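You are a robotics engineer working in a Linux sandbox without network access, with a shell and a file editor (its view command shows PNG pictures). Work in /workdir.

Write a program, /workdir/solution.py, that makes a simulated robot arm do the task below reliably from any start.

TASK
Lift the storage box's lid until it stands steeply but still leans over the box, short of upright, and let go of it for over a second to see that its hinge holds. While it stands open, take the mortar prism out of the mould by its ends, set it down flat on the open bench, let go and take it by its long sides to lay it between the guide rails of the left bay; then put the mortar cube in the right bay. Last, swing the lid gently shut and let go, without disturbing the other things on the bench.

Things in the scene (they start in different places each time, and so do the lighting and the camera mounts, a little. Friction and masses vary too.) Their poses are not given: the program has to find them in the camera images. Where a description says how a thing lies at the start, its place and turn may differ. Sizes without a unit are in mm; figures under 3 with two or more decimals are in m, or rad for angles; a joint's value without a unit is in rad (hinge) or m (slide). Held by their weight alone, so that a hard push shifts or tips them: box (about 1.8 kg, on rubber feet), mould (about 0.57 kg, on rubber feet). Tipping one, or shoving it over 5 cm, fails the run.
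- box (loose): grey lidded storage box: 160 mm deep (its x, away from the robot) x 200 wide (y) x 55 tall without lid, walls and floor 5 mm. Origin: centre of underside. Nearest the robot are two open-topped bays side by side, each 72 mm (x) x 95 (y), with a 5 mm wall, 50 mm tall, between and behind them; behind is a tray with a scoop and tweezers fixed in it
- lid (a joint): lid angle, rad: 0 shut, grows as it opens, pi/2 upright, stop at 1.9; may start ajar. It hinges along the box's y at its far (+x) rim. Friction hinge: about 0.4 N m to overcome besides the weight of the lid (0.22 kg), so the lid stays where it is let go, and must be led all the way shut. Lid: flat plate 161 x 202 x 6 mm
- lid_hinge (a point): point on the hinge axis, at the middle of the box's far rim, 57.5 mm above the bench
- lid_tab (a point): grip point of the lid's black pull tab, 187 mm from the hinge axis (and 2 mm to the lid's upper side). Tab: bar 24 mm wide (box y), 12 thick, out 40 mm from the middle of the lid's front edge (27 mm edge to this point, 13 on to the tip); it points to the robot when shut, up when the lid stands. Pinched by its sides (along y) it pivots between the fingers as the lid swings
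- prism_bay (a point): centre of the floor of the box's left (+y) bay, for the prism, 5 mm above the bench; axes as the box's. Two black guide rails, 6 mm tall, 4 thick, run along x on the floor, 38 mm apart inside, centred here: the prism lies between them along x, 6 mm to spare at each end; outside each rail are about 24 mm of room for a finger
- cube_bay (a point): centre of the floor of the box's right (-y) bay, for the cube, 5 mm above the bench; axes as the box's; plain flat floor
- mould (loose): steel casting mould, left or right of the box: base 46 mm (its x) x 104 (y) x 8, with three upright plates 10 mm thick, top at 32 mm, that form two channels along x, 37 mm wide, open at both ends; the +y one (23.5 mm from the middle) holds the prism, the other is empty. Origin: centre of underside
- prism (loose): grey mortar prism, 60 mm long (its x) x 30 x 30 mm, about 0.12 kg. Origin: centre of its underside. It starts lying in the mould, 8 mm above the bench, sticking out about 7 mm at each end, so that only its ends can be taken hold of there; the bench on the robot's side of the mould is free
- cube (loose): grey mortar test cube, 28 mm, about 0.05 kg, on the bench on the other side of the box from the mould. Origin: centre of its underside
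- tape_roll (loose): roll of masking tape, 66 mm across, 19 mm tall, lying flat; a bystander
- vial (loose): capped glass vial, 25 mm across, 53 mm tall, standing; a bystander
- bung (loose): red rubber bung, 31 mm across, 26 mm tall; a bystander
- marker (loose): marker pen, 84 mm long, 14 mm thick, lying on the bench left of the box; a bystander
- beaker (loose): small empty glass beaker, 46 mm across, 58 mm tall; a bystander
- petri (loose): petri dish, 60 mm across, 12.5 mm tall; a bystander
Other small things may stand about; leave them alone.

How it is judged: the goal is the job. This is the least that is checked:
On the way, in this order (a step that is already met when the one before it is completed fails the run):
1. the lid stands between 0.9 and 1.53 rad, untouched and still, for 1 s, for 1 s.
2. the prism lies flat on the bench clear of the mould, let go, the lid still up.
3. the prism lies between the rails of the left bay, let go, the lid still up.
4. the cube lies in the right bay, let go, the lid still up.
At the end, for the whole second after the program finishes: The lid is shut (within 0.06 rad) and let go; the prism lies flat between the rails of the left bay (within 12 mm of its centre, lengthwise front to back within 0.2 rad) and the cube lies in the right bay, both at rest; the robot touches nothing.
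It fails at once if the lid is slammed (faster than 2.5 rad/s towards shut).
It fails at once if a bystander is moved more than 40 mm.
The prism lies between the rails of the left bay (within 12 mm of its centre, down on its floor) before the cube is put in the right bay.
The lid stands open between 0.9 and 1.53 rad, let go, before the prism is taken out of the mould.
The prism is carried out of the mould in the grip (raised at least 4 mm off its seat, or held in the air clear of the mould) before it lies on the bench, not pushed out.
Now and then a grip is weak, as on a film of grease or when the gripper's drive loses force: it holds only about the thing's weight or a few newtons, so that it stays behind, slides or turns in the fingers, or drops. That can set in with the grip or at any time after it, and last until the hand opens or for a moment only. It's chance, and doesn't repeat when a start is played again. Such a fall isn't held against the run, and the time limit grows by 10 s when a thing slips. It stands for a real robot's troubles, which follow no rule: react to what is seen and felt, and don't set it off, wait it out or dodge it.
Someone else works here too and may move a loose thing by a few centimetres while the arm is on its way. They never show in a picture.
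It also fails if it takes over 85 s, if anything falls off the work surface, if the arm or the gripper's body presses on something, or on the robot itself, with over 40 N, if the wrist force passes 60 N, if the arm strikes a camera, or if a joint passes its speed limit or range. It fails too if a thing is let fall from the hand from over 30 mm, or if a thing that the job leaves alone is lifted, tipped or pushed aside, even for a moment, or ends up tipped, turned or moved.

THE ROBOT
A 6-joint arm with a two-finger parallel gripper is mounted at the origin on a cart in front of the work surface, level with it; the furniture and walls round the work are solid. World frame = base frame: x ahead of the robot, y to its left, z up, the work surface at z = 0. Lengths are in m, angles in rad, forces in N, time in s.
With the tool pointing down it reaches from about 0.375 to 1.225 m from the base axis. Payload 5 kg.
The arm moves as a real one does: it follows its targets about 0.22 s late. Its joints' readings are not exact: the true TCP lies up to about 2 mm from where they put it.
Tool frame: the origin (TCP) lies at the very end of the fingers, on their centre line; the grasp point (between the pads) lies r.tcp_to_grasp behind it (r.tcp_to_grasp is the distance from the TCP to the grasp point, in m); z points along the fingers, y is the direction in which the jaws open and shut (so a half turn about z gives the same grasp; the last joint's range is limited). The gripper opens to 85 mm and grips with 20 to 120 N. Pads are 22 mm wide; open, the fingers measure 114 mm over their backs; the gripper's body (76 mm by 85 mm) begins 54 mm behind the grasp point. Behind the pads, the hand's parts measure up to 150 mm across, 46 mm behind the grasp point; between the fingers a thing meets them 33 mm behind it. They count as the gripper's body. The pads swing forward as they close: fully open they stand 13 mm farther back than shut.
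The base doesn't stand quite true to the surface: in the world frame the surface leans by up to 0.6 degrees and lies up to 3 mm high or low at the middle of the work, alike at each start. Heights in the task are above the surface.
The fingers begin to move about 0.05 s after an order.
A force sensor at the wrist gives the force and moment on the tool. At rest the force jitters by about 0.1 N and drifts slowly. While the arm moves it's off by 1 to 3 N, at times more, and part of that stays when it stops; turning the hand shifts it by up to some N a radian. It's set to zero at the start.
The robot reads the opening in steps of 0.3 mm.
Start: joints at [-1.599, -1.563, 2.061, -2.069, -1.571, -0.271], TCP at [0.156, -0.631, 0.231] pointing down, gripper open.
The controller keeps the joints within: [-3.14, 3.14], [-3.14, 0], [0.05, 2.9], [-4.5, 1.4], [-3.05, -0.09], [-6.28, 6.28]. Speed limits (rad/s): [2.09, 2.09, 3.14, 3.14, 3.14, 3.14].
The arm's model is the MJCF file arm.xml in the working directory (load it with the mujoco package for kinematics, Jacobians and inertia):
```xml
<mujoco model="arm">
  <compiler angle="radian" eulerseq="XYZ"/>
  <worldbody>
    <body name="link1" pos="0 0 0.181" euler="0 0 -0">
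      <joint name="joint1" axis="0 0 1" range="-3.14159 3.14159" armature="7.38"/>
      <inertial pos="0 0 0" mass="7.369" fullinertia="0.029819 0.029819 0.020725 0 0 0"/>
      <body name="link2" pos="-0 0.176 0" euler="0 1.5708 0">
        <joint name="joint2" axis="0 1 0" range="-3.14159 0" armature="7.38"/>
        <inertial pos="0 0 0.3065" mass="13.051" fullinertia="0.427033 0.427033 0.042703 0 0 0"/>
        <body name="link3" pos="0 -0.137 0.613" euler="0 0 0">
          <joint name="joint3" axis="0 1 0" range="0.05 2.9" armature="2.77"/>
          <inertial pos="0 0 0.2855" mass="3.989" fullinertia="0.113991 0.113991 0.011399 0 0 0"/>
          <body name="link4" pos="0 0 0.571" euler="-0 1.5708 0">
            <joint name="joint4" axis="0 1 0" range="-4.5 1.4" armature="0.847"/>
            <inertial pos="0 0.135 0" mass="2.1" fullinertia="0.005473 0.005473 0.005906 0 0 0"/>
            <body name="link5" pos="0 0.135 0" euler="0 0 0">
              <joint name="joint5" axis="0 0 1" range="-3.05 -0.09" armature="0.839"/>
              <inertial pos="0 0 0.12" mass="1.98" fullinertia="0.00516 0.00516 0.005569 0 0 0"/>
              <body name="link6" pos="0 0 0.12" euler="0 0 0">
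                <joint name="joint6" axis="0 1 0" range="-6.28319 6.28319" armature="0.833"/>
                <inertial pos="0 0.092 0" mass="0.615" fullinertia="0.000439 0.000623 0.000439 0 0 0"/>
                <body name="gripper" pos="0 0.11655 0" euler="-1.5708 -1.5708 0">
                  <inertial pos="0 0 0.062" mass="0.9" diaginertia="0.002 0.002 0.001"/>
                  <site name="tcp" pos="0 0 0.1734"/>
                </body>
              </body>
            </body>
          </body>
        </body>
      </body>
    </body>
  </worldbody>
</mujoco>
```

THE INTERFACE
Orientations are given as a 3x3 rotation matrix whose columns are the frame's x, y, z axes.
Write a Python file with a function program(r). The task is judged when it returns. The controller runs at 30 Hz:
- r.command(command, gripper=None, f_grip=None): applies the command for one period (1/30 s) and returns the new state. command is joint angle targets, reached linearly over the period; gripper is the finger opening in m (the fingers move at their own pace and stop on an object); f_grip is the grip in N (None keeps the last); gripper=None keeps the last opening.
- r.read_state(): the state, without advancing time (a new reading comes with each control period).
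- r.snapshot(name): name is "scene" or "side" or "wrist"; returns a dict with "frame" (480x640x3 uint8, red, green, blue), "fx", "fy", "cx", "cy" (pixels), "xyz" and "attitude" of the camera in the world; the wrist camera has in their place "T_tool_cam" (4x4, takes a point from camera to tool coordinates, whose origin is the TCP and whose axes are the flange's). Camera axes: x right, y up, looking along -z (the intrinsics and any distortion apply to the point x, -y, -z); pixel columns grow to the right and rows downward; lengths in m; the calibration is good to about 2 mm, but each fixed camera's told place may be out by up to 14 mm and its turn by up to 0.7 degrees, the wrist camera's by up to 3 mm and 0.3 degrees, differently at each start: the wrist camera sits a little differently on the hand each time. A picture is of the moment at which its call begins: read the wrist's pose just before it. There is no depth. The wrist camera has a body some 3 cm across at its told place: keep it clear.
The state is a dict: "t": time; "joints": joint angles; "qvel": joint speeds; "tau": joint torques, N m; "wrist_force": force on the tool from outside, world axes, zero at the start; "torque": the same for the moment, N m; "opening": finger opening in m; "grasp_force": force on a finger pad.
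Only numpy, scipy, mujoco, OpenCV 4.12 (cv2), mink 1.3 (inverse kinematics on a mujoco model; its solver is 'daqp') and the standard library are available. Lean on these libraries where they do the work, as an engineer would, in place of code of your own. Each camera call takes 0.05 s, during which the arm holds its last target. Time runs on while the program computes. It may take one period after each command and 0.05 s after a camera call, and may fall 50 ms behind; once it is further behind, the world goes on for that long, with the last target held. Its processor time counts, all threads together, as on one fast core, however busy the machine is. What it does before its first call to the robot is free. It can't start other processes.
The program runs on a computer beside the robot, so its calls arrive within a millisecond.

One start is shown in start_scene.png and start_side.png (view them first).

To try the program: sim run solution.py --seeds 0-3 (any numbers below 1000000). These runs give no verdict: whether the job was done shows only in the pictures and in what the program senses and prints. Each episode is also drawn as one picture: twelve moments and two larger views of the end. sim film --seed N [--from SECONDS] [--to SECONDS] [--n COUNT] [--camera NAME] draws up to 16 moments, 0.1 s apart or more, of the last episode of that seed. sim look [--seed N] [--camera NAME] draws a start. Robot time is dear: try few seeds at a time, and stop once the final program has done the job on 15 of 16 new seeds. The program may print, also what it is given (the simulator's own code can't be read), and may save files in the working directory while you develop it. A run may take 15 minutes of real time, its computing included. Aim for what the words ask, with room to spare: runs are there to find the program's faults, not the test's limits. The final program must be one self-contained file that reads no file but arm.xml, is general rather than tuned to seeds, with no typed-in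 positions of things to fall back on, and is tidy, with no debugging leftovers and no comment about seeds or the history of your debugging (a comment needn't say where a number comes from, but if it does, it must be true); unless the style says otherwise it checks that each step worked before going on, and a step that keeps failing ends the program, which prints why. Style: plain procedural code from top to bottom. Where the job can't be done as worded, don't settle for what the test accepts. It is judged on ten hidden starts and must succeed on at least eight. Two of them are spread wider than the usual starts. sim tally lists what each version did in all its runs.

```bash
cd /workdir; ls -la; cat arm.xml | head -5; sim --help; nproc; python -V
```

View /workdir/start_scene.png

View /workdir/start_side.png

```text
total 760
drwxr-xr-x  3 agent agent   4096 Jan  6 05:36 .
drwxr-xr-x 23 root  root    4096 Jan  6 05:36 ..
-rw-r--r--  1 agent agent   1916 Jan  1  1970 arm.xml
drwxr-xr-x  2 agent agent   4096 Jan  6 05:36 pics
-rw-r--r--  1 agent agent 330645 Jan  1  1970 start_scene.png
-rw-r--r--  1 agent agent 428835 Jan  1  1970 start_side.png
<mujoco model="arm">
  <compiler angle="radian" eulerseq="XYZ"/>
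  <worldbody>
    <body name="link1" pos="0 0 0.181" euler="0 0 -0">
      <joint name="joint1" axis="0 0 1" range="-3.14159 3.14159" armature="7.38"/>
usage: sim [-h] {run,look,film,tally} ...

positional arguments:
  {run,look,film,tally}

options:
  -h, --help            show this help message and exit
4
Python 3.13.15
```

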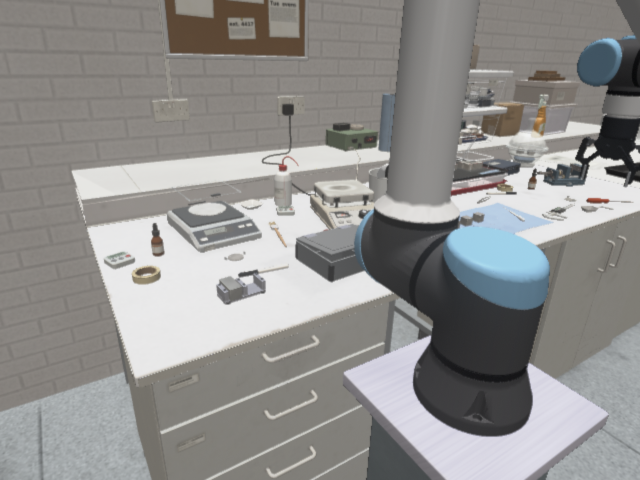

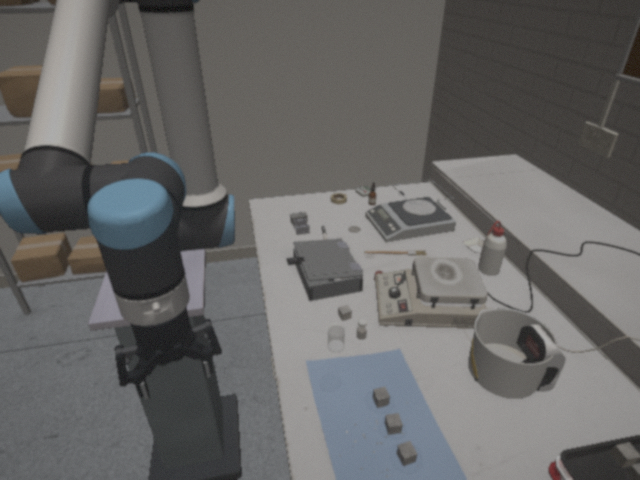

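```bash
cd /workdir; for c in run look film tally; do sim $c --help; done; ls pics; sim tally; for s in 1 2 3 4; do sim look --seed $s; done; ls pics
```

```text
usage: sim run [-h] [--seeds SEEDS] [--film] program

positional arguments:
  program

options:
  -h, --help     show this help message and exit
  --seeds SEEDS
  --film
usage: sim look [-h] [--seed SEED] [--camera CAMERA]

options:
  -h, --help       show this help message and exit
  --seed SEED
  --camera CAMERA
usage: sim film [-h] [--seed SEED] [--from START] [--to STOP] [--n N]
                [--camera CAMERA]

options:
  -h, --help       show this help message and exit
  --seed SEED
  --from START
  --to STOP
  --n N
  --camera CAMERA
usage: sim tally [-h] [program]

positional arguments:
  program

options:
  -h, --help  show this help message and exit
no runs yet
picture: /workdir/pics/look_1.png
picture: /workdir/pics/look_2.png
picture: /workdir/pics/look_3.png
picture: /workdir/pics/look_4.png
look_1.png
look_2.png
look_3.png
look_4.png
```

View /workdir/pics/look_1.png

View /workdir/pics/look_2.png

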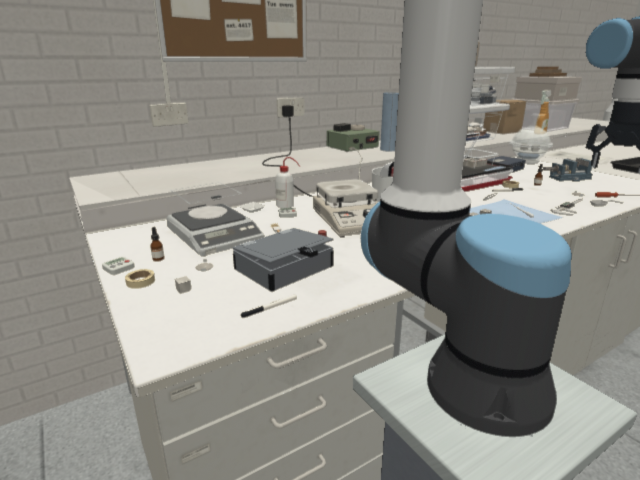

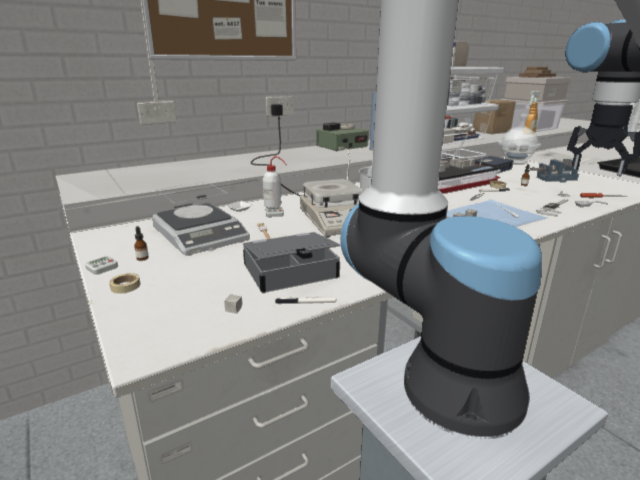

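```bash
cd /workdir; mkdir -p dev data; cat > dev/p0.py <<'E'
import numpy as np, cv2
def program(r):
    np.set_printoptions(precision=4,suppress=True)
    print(r.read_state(), r.tcp_to_grasp, [a for a in dir(r) if not a.startswith('_')])
    for n in ('scene','side','wrist'):
        s=r.snapshot(n); print(n,{k:v for k,v in s.items() if k!='frame'})
        cv2.imwrite(f'data/p0_{n}.png',s['frame'][...,::-1])
E
time sim run dev/p0.py --seeds 0; ls data pics
```

```text
seed 0: ran (1.45 s)
  peaks (forces smoothed over 0.04 s; joint_speed as a share of its limit): {'wrist_N': 0.05, 'joint_speed': 0.0}
  printed:
    {'t': 0.0, 'joints': array([-1.599 , -1.5633,  2.0612, -2.0688, -1.5708, -0.271 ]), 'qvel': array([ 0.0008, -0.0002, -0.0008, -0.0002, -0.0001, -0.0002]), 'tau': array([ -0.4605, -41.8516, -41.493 ,  -4.1846,  -0.0389,   0.0265]), 'wrist_force': array([0., 0., 0.]), 'torque': array([-0.0001, -0.0009,  0.0005]), 'grasp_force': 0.0, 'opening': 0.085544} 0.0187 ['MotionError', 'command', 'read_state', 'snapshot', 'tcp_to_grasp']
    scene {'fx': 425.27096189179696, 'fy': 425.27096189179696, 'cx': 317.3625828700994, 'cy': 233.23566027981946, 'xyz': array([-0.3324,  0.4916,  0.4841]), 'attitude': array([[-0.5615,  0.289 , -0.7753],
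           [-0.8266, -0.2375,  0.5102],
           [-0.0367,  0.9274,  0.3723]])}
    side {'fx': 426.4111679655606, 'fy': 426.4111679655606, 'cx': 325.6788737330072, 'cy': 240.24912737478752, 'xyz': array([ 0.2648, -1.133 ,  0.7702]), 'attitude': array([[ 0.9684,  0.1456, -0.2026],
           [-0.2489,  0.5059, -0.8259],
           [-0.0177,  0.8502,  0.5262]])}
    wrist {'fx': 511.0682793237645, 'fy': 511.0682793237645, 'cx': 320.1002444918261, 'cy': 236.1685702115314, 'T_tool_cam': array([[-0.0011,  0.9649,  0.2627,  0.067 ],
           [ 1.    ,  0.001 ,  0.0002, -0.0104],
           [-0.    ,  0.2627, -0.9649, -0.1416],
           [ 0.    ,  0.    ,  0.    ,  1.    ]])}
1 run
data:
p0_scene.png
p0_side.png
p0_wrist.png

pics:
look_1.png
look_2.png
look_3.png
look_4.png

real	0m3.550s
user	0m0.029s
sys	0m0.004s
```

View /workdir/data/p0_wrist.png

```bash
cd /workdir; cat > dev/k.py <<'E'
import numpy as np, mujoco
np.set_printoptions(precision=3,suppress=True)
m=mujoco.MjModel.from_xml_path('arm.xml');d=mujoco.MjData(m)
d.qpos[:]=[-1.599, -1.563, 2.061, -2.069, -1.571, -0.271];mujoco.mj_kinematics(m,d)
print(d.site_xpos,d.site_xmat.reshape(3,3))
def bp(f,cx,cy,p,R,u,v,z=0):
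    dd=np.array(R)@[(u-cx)/f,-(v-cy)/f,-1];return p+dd*(z-p[2])/dd[2]
S=(426.4,325.7,240.2,np.array([ 0.2648, -1.133 ,  0.7702]),[[ 0.9684,  0.1456, -0.2026],[-0.2489,  0.5059, -0.8259],[-0.0177,  0.8502,  0.5262]])
for n,(u,v,z) in dict(box=(327,259,.06),cube=(345,312,.014),mould=(299,222,.02),edge1=(250,200,0),edge2=(292,478,0),far=(432,183,0),matcube=(381,397,.014),matc=(307,360,0),matc2=(401,350,0),hot=(378,325,0),hot2=(376,280,0),scale=(385,241,0),tape=(339,198,0),jug=(500,385,0)).items(): print(n,bp(*S,u,v,z))
E
python dev/k.py; for s in 3 4 5 6 7 8 9 10 11; do sim look --seed $s --camera side; done; ls pics
```

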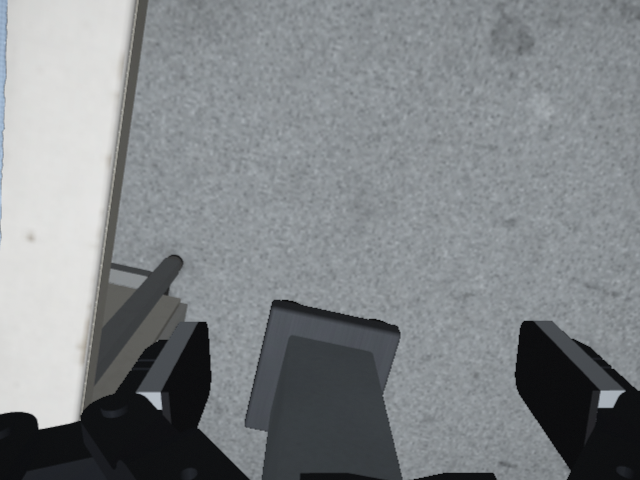

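```text
[[ 0.156 -0.631  0.231]] [[ 0.24  -0.971 -0.   ]
 [-0.971 -0.24  -0.   ]
 [ 0.     0.    -1.   ]]
box [ 0.516 -0.122  0.06 ]
cube [ 0.515 -0.31   0.014]
mould [0.492 0.192 0.02 ]
edge1 [0.342 0.463 0.   ]
edge2 [ 0.299 -0.699  0.   ]
far [1.122 0.405 0.   ]
matcube [ 0.512 -0.587  0.014]
matc [ 0.385 -0.433  0.   ]
matc2 [ 0.611 -0.462  0.   ]
hot [ 0.588 -0.366  0.   ]
hot2 [ 0.649 -0.183  0.   ]
scale [0.754 0.015 0.   ]
tape [0.695 0.378 0.   ]
jug [ 0.779 -0.616  0.   ]
picture: /workdir/pics/look_5.png
picture: /workdir/pics/look_6.png
picture: /workdir/pics/look_7.png
picture: /workdir/pics/look_8.png
picture: /workdir/pics/look_9.png
picture: /workdir/pics/look_10.png
picture: /workdir/pics/look_11.png
picture: /workdir/pics/look_12.png
picture: /workdir/pics/look_13.png
look_1.png
look_10.png
look_11.png
look_12.png
look_13.png
look_2.png
look_3.png
look_4.png
look_5.png
look_6.png
look_7.png
look_8.png
look_9.png
```

```bash
cd /workdir; python -c "
import cv2,numpy as np
I=[cv2.resize(cv2.imread(f'pics/look_{i}.png')[160:440,220:540],None,fx=1.8,fy=1.8,interpolation=cv2.INTER_CUBIC) for i in range(5,14)]
cv2.imwrite('data/m.png',np.vstack([np.hstack(I[i:i+3]) for i in (0,3,6)]))"
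```

View /workdir/data/m.png

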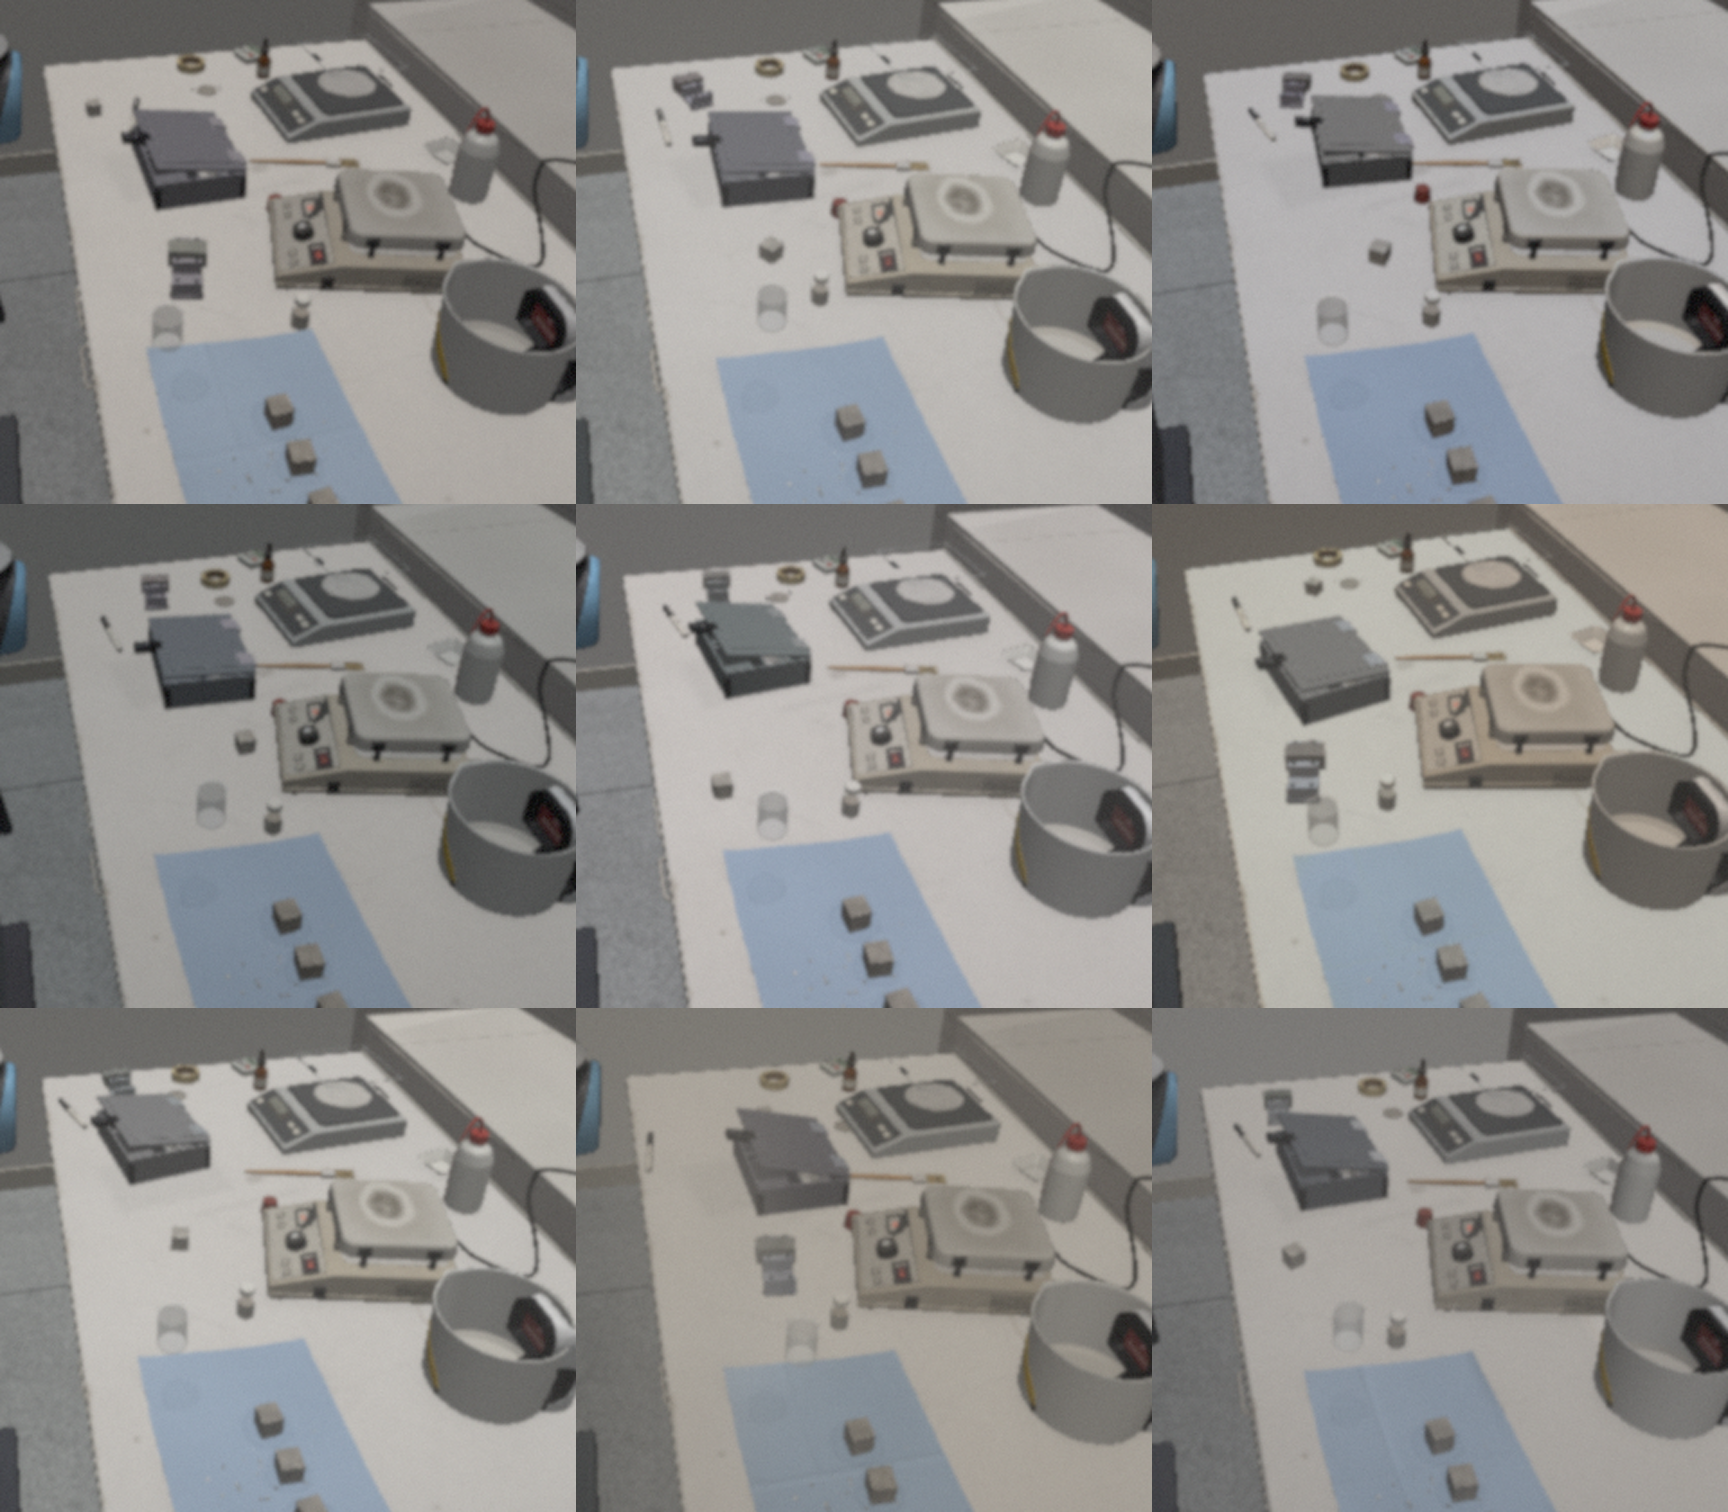

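```bash
cd /workdir; cat > dev/p1.py <<'E'
import numpy as np, cv2, mujoco, mink, pickle, glob, time
m=mujoco.MjModel.from_xml_path('arm.xml');cfg=mink.Configuration(m)
task=mink.FrameTask('tcp','site',1.,1.)
def fk(q):
    cfg.update(q);return cfg.get_transform_frame_to_world('tcp','site').as_matrix()
def ik(p,yaw,q):
    c,s=np.cos(yaw),np.sin(yaw);T=np.eye(4);T[:3,:3]=[[-c,-s,0],[-s,c,0],[0,0,-1]];T[:3,3]=p
    task.set_target(mink.SE3.from_matrix(T));cfg.update(q)
    for i in range(30):
        v=mink.solve_ik(cfg,[task],1.,'daqp',damping=1e-6);cfg.integrate_inplace(v,.6)
    return cfg.q.copy()
def program(r):
    q=r.read_state()['joints'];out=[];log=[]
    def shot():
        st=r.read_state();s=r.snapshot('wrist');s['T']=fk(st['joints']);s['opening']=st['opening'];out.append(s)
    def go(q1,T,g=None):
        nonlocal q
        n=int(T*30)
        for i in range(1,n+16):
            u=min(1,i/n);c=q+(q1-q)*u**3*(10-15*u+6*u*u);st=r.command(c,gripper=g);log.append((c,st))
        q=q1;shot()
    shot()
    ref=np.array([-.35,-1.6,2,-2,-1.57,2.8])
    go(ik([.47,0,.55],0,ref),2.2)
    go(ik([.47,0,.22],0,ref),1.)
    go(ik([.48,.26,.15],0,ref),1.)
    go(ik([.48,-.26,.17],0,ref),1.4,.05)
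    pickle.dump((out,log),open(f'data/s{len(glob.glob("data/s*.pkl"))}_{int(out[0]["fx"]*1000)}.pkl','wb'));print(out[0]['fx'],q,out[0]['T_tool_cam'][:3].round(4))
E
time sim run dev/p1.py --seeds 0-7; ls data; python -c "
import cv2,numpy as np,pickle,glob
D=[pickle.load(open(f,'rb'))[0] for f in sorted(glob.glob('data/s*.pkl'))]
I=[d[1]['frame'][...,::-1] for d in D]+[D[0][2]['frame'][...,::-1]]
cv2.imwrite('data/m.png',np.vstack([np.hstack(I[i:i+3]) for i in (0,3,6)]))
cv2.imwrite('data/m2.png',np.vstack([np.hstack([d[k]['frame'][...,::-1] for k in (2,3,4)]) for d in D[1:4]]))"
```

View /workdir/data/m.png

View /workdir/data/m2.png

```text
seed 0: ran (9.15 s)
  peaks (forces smoothed over 0.04 s; joint_speed as a share of its limit): {'wrist_N': 2.38, 'joint_speed': 0.8}
  printed:
    511.0682793237645 [-0.82082557 -1.68262615  2.29929205 -2.18747225 -1.57079883  2.32077076] [[-1.100e-03  9.649e-01  2.627e-01  6.700e-02]
     [ 1.000e+00  1.000e-03  2.000e-04 -1.040e-02]
     [-0.000e+00  2.627e-01 -9.649e-01 -1.416e-01]]
seed 1: ran (9.15 s)
  peaks (forces smoothed over 0.04 s; joint_speed as a share of its limit): {'wrist_N': 2.38, 'joint_speed': 0.8}
  printed:
    511.0682793237645 [-0.82082557 -1.68262615  2.29929205 -2.18747225 -1.57079883  2.32077076] [[-1.100e-03  9.649e-01  2.627e-01  6.700e-02]
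     [ 1.000e+00  1.000e-03  2.000e-04 -1.040e-02]
     [-0.000e+00  2.627e-01 -9.649e-01 -1.416e-01]]
seed 2: ran (9.15 s)
  peaks (forces smoothed over 0.04 s; joint_speed as a share of its limit): {'wrist_N': 2.38, 'joint_speed': 0.8}; upsets: ['box was moved 19 mm at 6.6 s']
  printed:
    511.0682793237645 [-0.82082557 -1.68262615  2.29929205 -2.18747225 -1.57079883  2.32077076] [[-1.100e-03  9.649e-01  2.627e-01  6.700e-02]
     [ 1.000e+00  1.000e-03  2.000e-04 -1.040e-02]
     [-0.000e+00  2.627e-01 -9.649e-01 -1.416e-01]]
seed 3: ran (9.15 s)
  peaks (forces smoothed over 0.04 s; joint_speed as a share of its limit): {'wrist_N': 2.37, 'joint_speed': 0.8}; upsets: ['box was moved 25 mm at 3.7 s']
  printed:
    511.0682793237645 [-0.82082557 -1.68262615  2.29929205 -2.18747225 -1.57079883  2.32077076] [[-1.100e-03  9.649e-01  2.627e-01  6.700e-02]
     [ 1.000e+00  1.000e-03  2.000e-04 -1.040e-02]
     [-0.000e+00  2.627e-01 -9.649e-01 -1.416e-01]]
seed 4: ran (9.15 s)
  peaks (forces smoothed over 0.04 s; joint_speed as a share of its limit): {'wrist_N': 2.38, 'joint_speed': 0.8}
  printed:
    511.0682793237645 [-0.82082557 -1.68262615  2.29929205 -2.18747225 -1.57079883  2.32077076] [[-1.100e-03  9.649e-01  2.627e-01  6.700e-02]
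     [ 1.000e+00  1.000e-03  2.000e-04 -1.040e-02]
     [-0.000e+00  2.627e-01 -9.649e-01 -1.416e-01]]
seed 5: ran (9.15 s)
  peaks (forces smoothed over 0.04 s; joint_speed as a share of its limit): {'wrist_N': 2.38, 'joint_speed': 0.8}
  printed:
    511.0682793237645 [-0.82082557 -1.68262615  2.29929205 -2.18747225 -1.57079883  2.32077076] [[-1.100e-03  9.649e-01  2.627e-01  6.700e-02]
     [ 1.000e+00  1.000e-03  2.000e-04 -1.040e-02]
     [-0.000e+00  2.627e-01 -9.649e-01 -1.416e-01]]
seed 6: ran (9.15 s)
  peaks (forces smoothed over 0.04 s; joint_speed as a share of its limit): {'wrist_N': 2.38, 'joint_speed': 0.8}
  printed:
    511.0682793237645 [-0.82082557 -1.68262615  2.29929205 -2.18747225 -1.57079883  2.32077076] [[-1.100e-03  9.649e-01  2.627e-01  6.700e-02]
     [ 1.000e+00  1.000e-03  2.000e-04 -1.040e-02]
     [-0.000e+00  2.627e-01 -9.649e-01 -1.416e-01]]
seed 7: ran (9.15 s)
  peaks (forces smoothed over 0.04 s; joint_speed as a share of its limit): {'wrist_N': 2.38, 'joint_speed': 0.8}
  printed:
    511.0682793237645 [-0.82082557 -1.68262615  2.29929205 -2.18747225 -1.57079883  2.32077076] [[-1.100e-03  9.649e-01  2.627e-01  6.700e-02]
     [ 1.000e+00  1.000e-03  2.000e-04 -1.040e-02]
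     [-0.000e+00  2.627e-01 -9.649e-01 -1.416e-01]]
seed 0 drawn, picture: /workdir/pics/film_9_0.png
seed 1 drawn, picture: /workdir/pics/film_9_1.png
seed 2 drawn, picture: /workdir/pics/film_9_2.png
seed 3 drawn, picture: /workdir/pics/film_9_3.png
seed 4 drawn, picture: /workdir/pics/film_9_4.png
seed 5 drawn, picture: /workdir/pics/film_9_5.png
seed 6 drawn, picture: /workdir/pics/film_9_6.png
seed 7 drawn, picture: /workdir/pics/film_9_7.png
8 run
m.png
p0_scene.png
p0_side.png
p0_wrist.png
s0_511068.pkl
s1_511068.pkl
s2_511068.pkl
s3_511068.pkl
s4_511068.pkl
s5_511068.pkl
s6_511068.pkl
s7_511068.pkl

real	0m26.662s
user	0m0.025s
sys	0m0.008s
```

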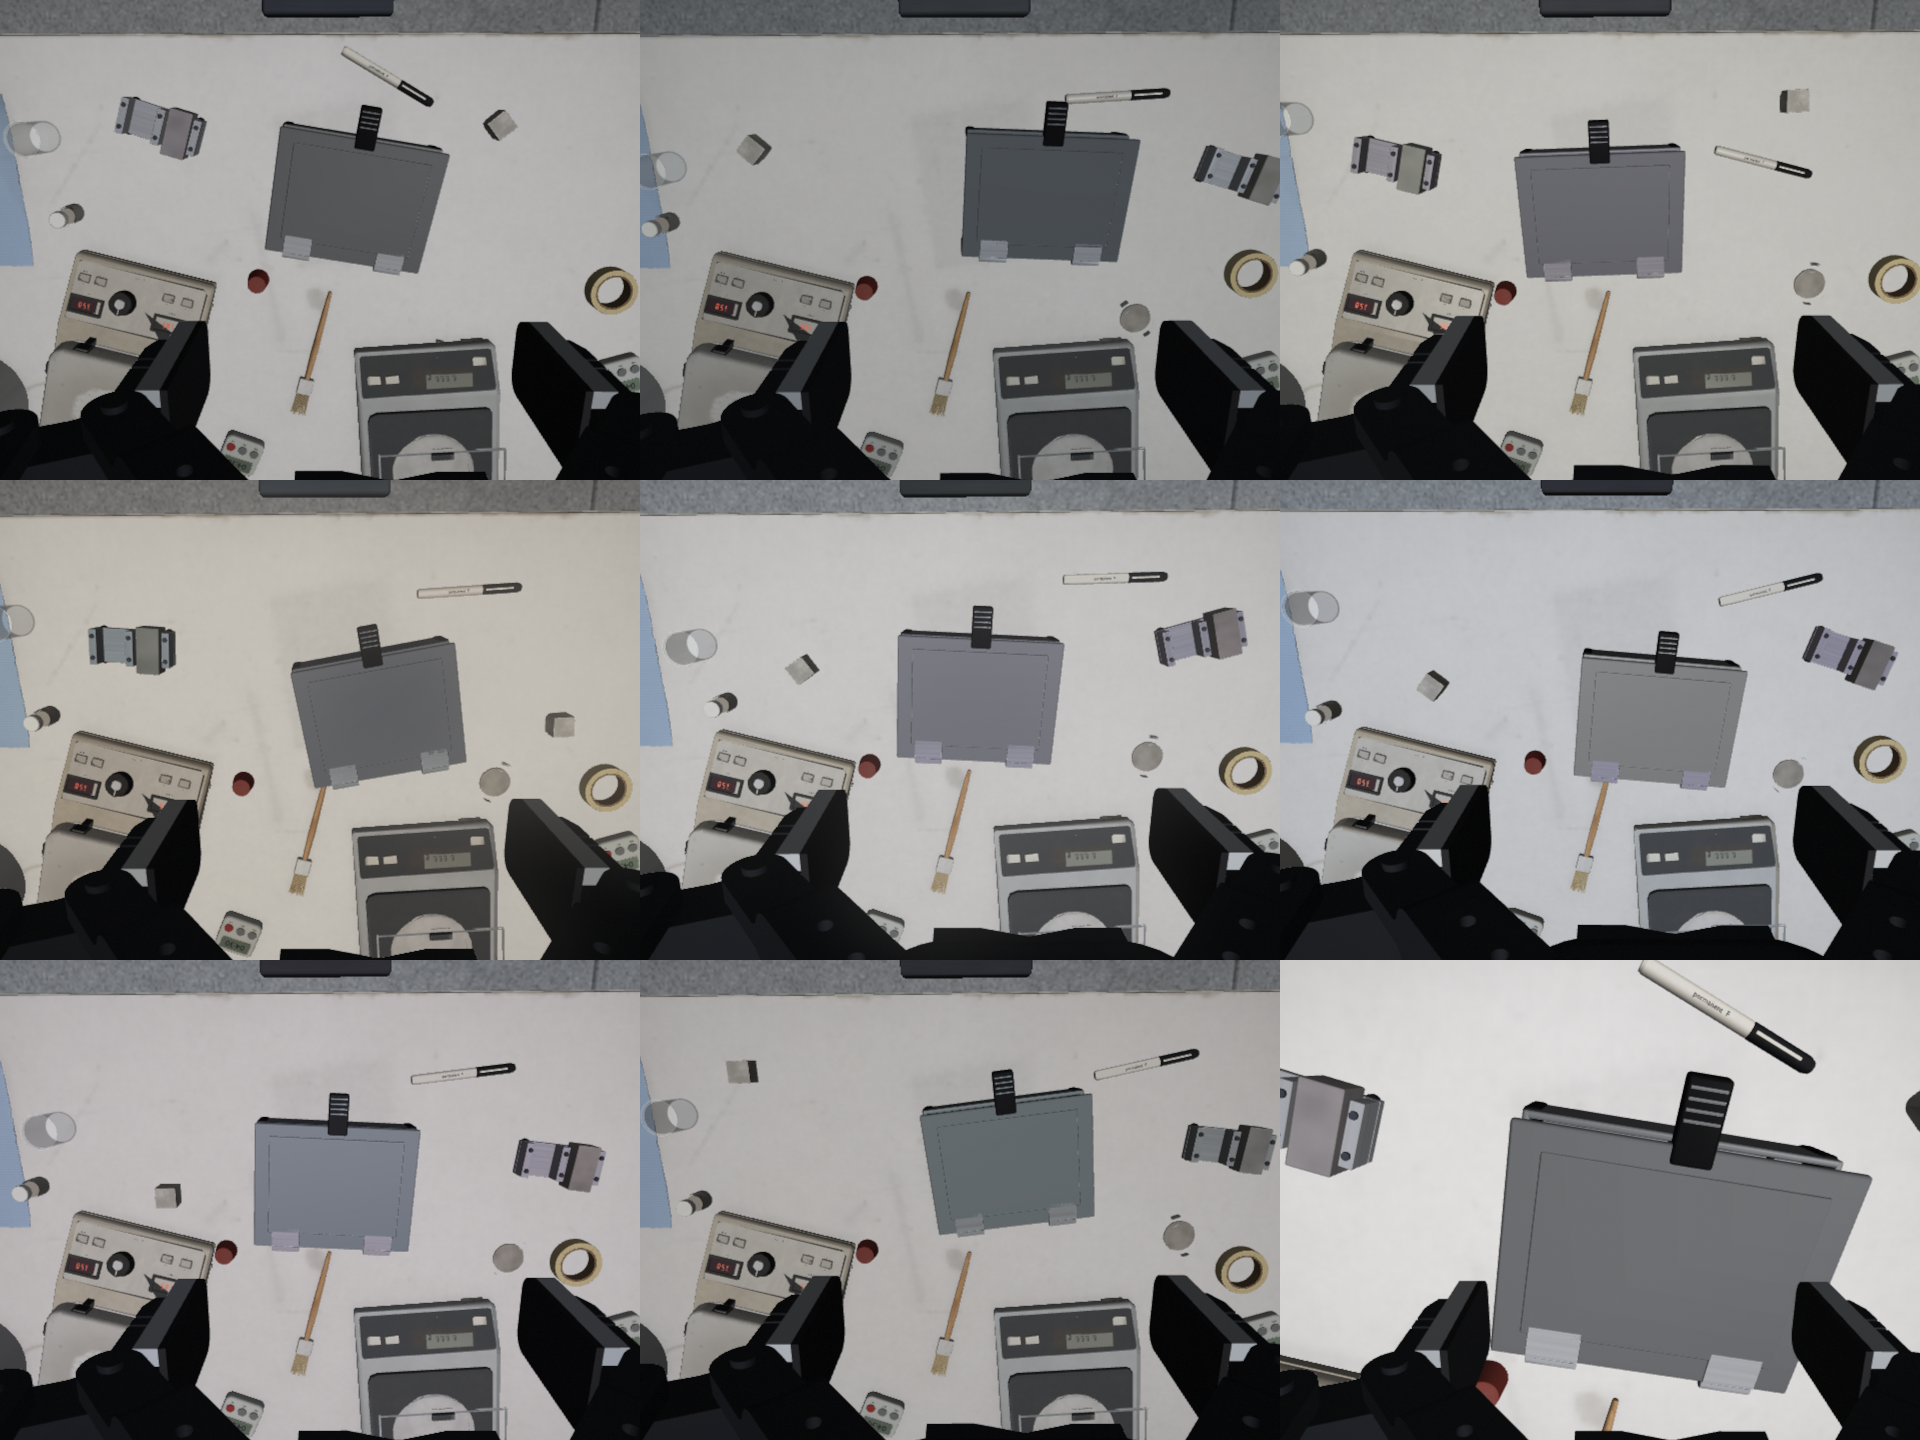

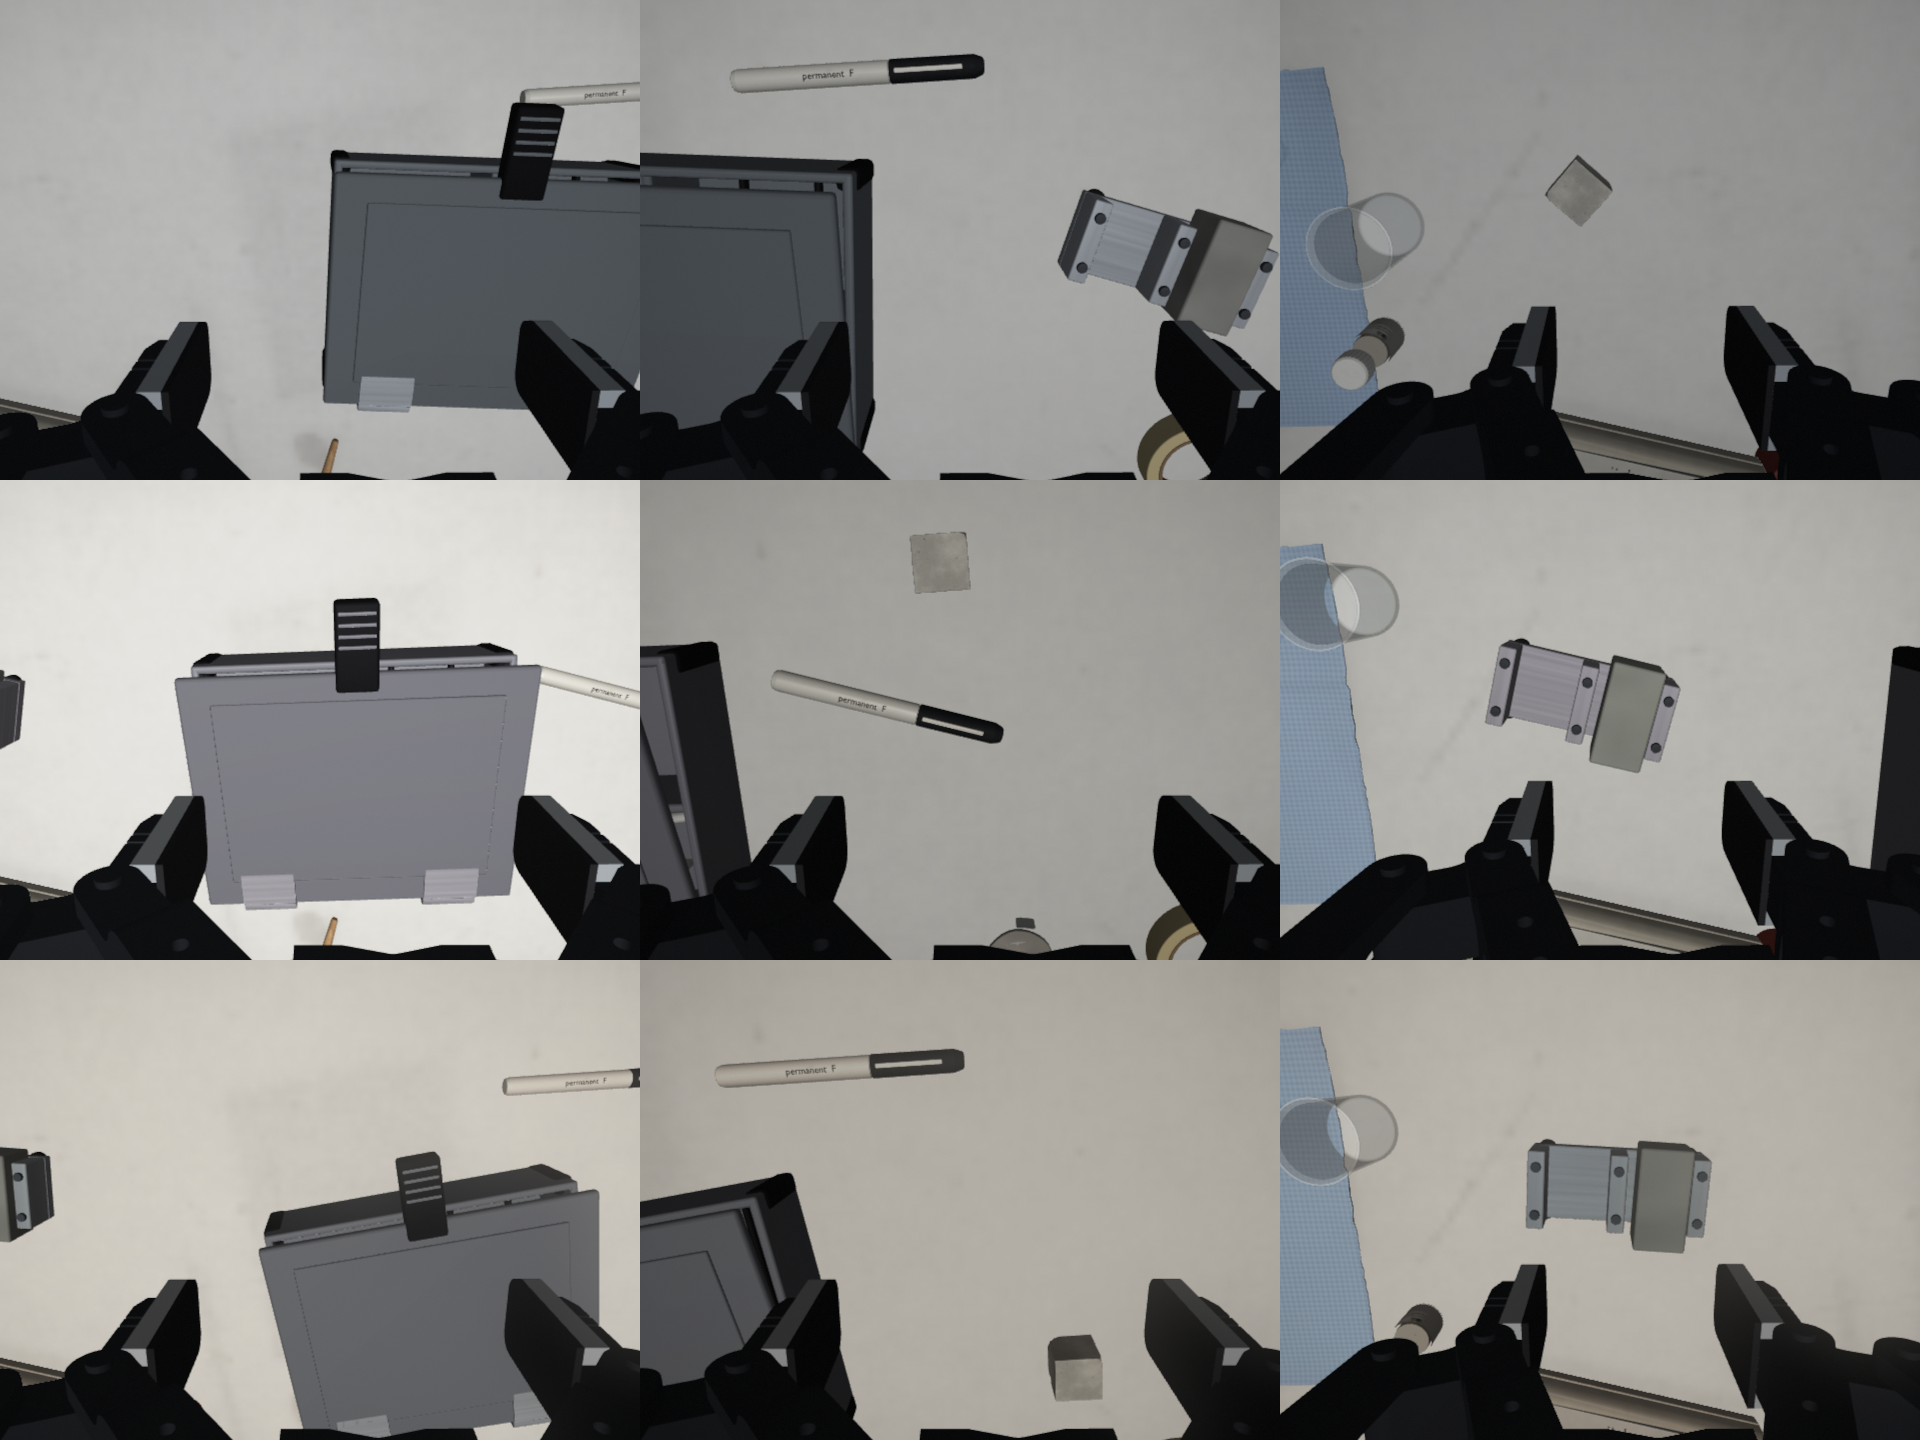

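```bash
cd /workdir; cat > dev/a.py <<'E'
import cv2,numpy as np,pickle,glob,sys
sys.path.insert(0,'dev');from p1 import fk
np.set_printoptions(precision=4,suppress=True,linewidth=160)
D=[pickle.load(open(f,'rb')) for f in sorted(glob.glob('data/s*.pkl'))]
log=D[0][1]
for c,s in log[80:128:2]: print(round(s['t'],2),fk(c)[:3,3],fk(s['joints'])[:3,3],s['wrist_force'].round(2),s['torque'].round(2))
print([round(s['opening'],4) for c,s in log[170:195]])
I=[]
for d in (D[0],D[4]):
 for k in (0,4):
  s=d[0][k];im=cv2.resize((255*(s['frame'][...,::-1]/255)**.6).astype('u1'),None,fx=3,fy=3,interpolation=cv2.INTER_CUBIC);Ti=np.linalg.inv(s['T_tool_cam']);o=s['opening']/2;z=-.013 if k==0 else -.003
  for sg in(1,-1):
   for x in(-.011,.011):
    for y in(o,o+.0075):
     for zz in (z,z-.0375):
      p=Ti@[x,sg*y,zz,1];u=s['cx']+s['fx']*p[0]/-p[2];v=s['cy']+s['fy']*p[1]/p[2];cv2.circle(im,(int(u*3+1),int(v*3+1)),3,(0,0,255),-1)
  I.append(im[870:1440])
cv2.imwrite('data/m.png',np.vstack(I[:3]))
E
python dev/a.py
```

View /workdir/data/m.png

```text
2.75 [0.47 0.   0.55] [ 0.4701 -0.0002  0.5499] [-2.74 -0.75 -0.17] [ 0.02 -0.03  0.04]
2.87 [ 0.4703 -0.0001  0.5491] [ 0.47   -0.0001  0.55  ] [-3.1  -0.95  0.06] [ 0.02 -0.02  0.04]
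2.93 [ 0.4719 -0.0008  0.5436] [ 0.4701 -0.0001  0.5498] [-3.08 -0.71 -0.04] [ 0.02 -0.01  0.04]
3.0 [ 0.4756 -0.0022  0.5307] [ 0.4705 -0.0002  0.5487] [-3.   -1.02  1.11] [0.02 0.01 0.04]
3.07 [ 0.481  -0.0044  0.5093] [ 0.4718 -0.0007  0.5448] [-3.88 -0.61  1.65] [0.05 0.03 0.05]
3.13 [ 0.487  -0.0068  0.4796] [ 0.4744 -0.0017  0.5362] [-3.27 -0.56  2.84] [0.05 0.06 0.05]
3.2 [ 0.4922 -0.0089  0.4432] [ 0.4784 -0.0033  0.5217] [-4.17 -1.17  2.87] [0.04 0.02 0.04]
3.27 [ 0.4952 -0.01    0.4025] [ 0.4835 -0.0053  0.5003] [-3.62 -1.3   1.87] [ 0.03 -0.01  0.06]
3.33 [ 0.4951 -0.01    0.3607] [ 0.4887 -0.0074  0.4723] [-1.55 -2.36  2.26] [-0.   -0.05  0.05]
3.4 [ 0.492  -0.0088  0.3209] [ 0.493  -0.0092  0.4391] [-2.43 -0.99  1.87] [-0.02 -0.12  0.04]
3.47 [ 0.4867 -0.0067  0.2859] [ 0.4954 -0.0101  0.4025] [-4.13 -0.73  1.11] [-0.03 -0.14  0.06]
3.53 [ 0.4807 -0.0043  0.2578] [ 0.4953 -0.0101  0.365 ] [ 0.08 -0.27  0.29] [-0.01 -0.14  0.06]
3.6 [ 0.4755 -0.0022  0.2378] [ 0.4928 -0.0091  0.3293] [-2.95 -1.22 -0.71] [-0.01 -0.12  0.05]
3.67 [ 0.4719 -0.0007  0.2259] [ 0.4886 -0.0074  0.2977] [-3.13 -3.07 -0.93] [-0.   -0.07  0.05]
3.73 [ 0.4703 -0.0001  0.2208] [ 0.4836 -0.0054  0.2717] [-3.72 -1.73 -2.28] [ 0.03 -0.02  0.05]
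3.8 [ 0.47 -0.    0.22] [ 0.479  -0.0036  0.2524] [-3.24  0.33 -0.64] [0.04 0.01 0.04]
3.87 [ 0.47 -0.    0.22] [ 0.4755 -0.0022  0.2393] [-3.62 -0.83 -0.74] [0.04 0.02 0.03]
3.93 [ 0.47 -0.    0.22] [ 0.4732 -0.0013  0.2312] [-2.81 -0.3  -0.58] [0.04 0.02 0.05]
4.0 [ 0.47 -0.    0.22] [ 0.4719 -0.0008  0.2265] [-2.59 -0.15 -0.49] [ 0.02 -0.    0.04]
4.07 [ 0.47 -0.    0.22] [ 0.4711 -0.0004  0.2237] [-2.18 -1.13 -0.68] [0.03 0.   0.05]
4.13 [ 0.47 -0.    0.22] [ 0.4706 -0.0002  0.2221] [-3.18 -1.06  0.16] [ 0.02 -0.02  0.04]
4.2 [ 0.47 -0.    0.22] [ 0.4703 -0.0001  0.2212] [-3.38 -0.85  0.44] [ 0.03 -0.03  0.04]
4.27 [ 0.47 -0.    0.22] [ 0.4702 -0.0001  0.2207] [-2.76 -0.8   0.33] [ 0.03 -0.03  0.03]
4.38 [0.47   0.0001 0.22  ] [ 0.4701 -0.      0.2202] [-2.68 -0.86  0.53] [ 0.02 -0.04  0.04]
[0.0855, 0.0855, 0.0841, 0.0799, 0.0755, 0.071, 0.0663, 0.0616, 0.0565, 0.0518, 0.05, 0.05, 0.05, 0.05, 0.05, 0.05, 0.05, 0.05, 0.05, 0.05, 0.05, 0.05, 0.05, 0.05, 0.05]
```

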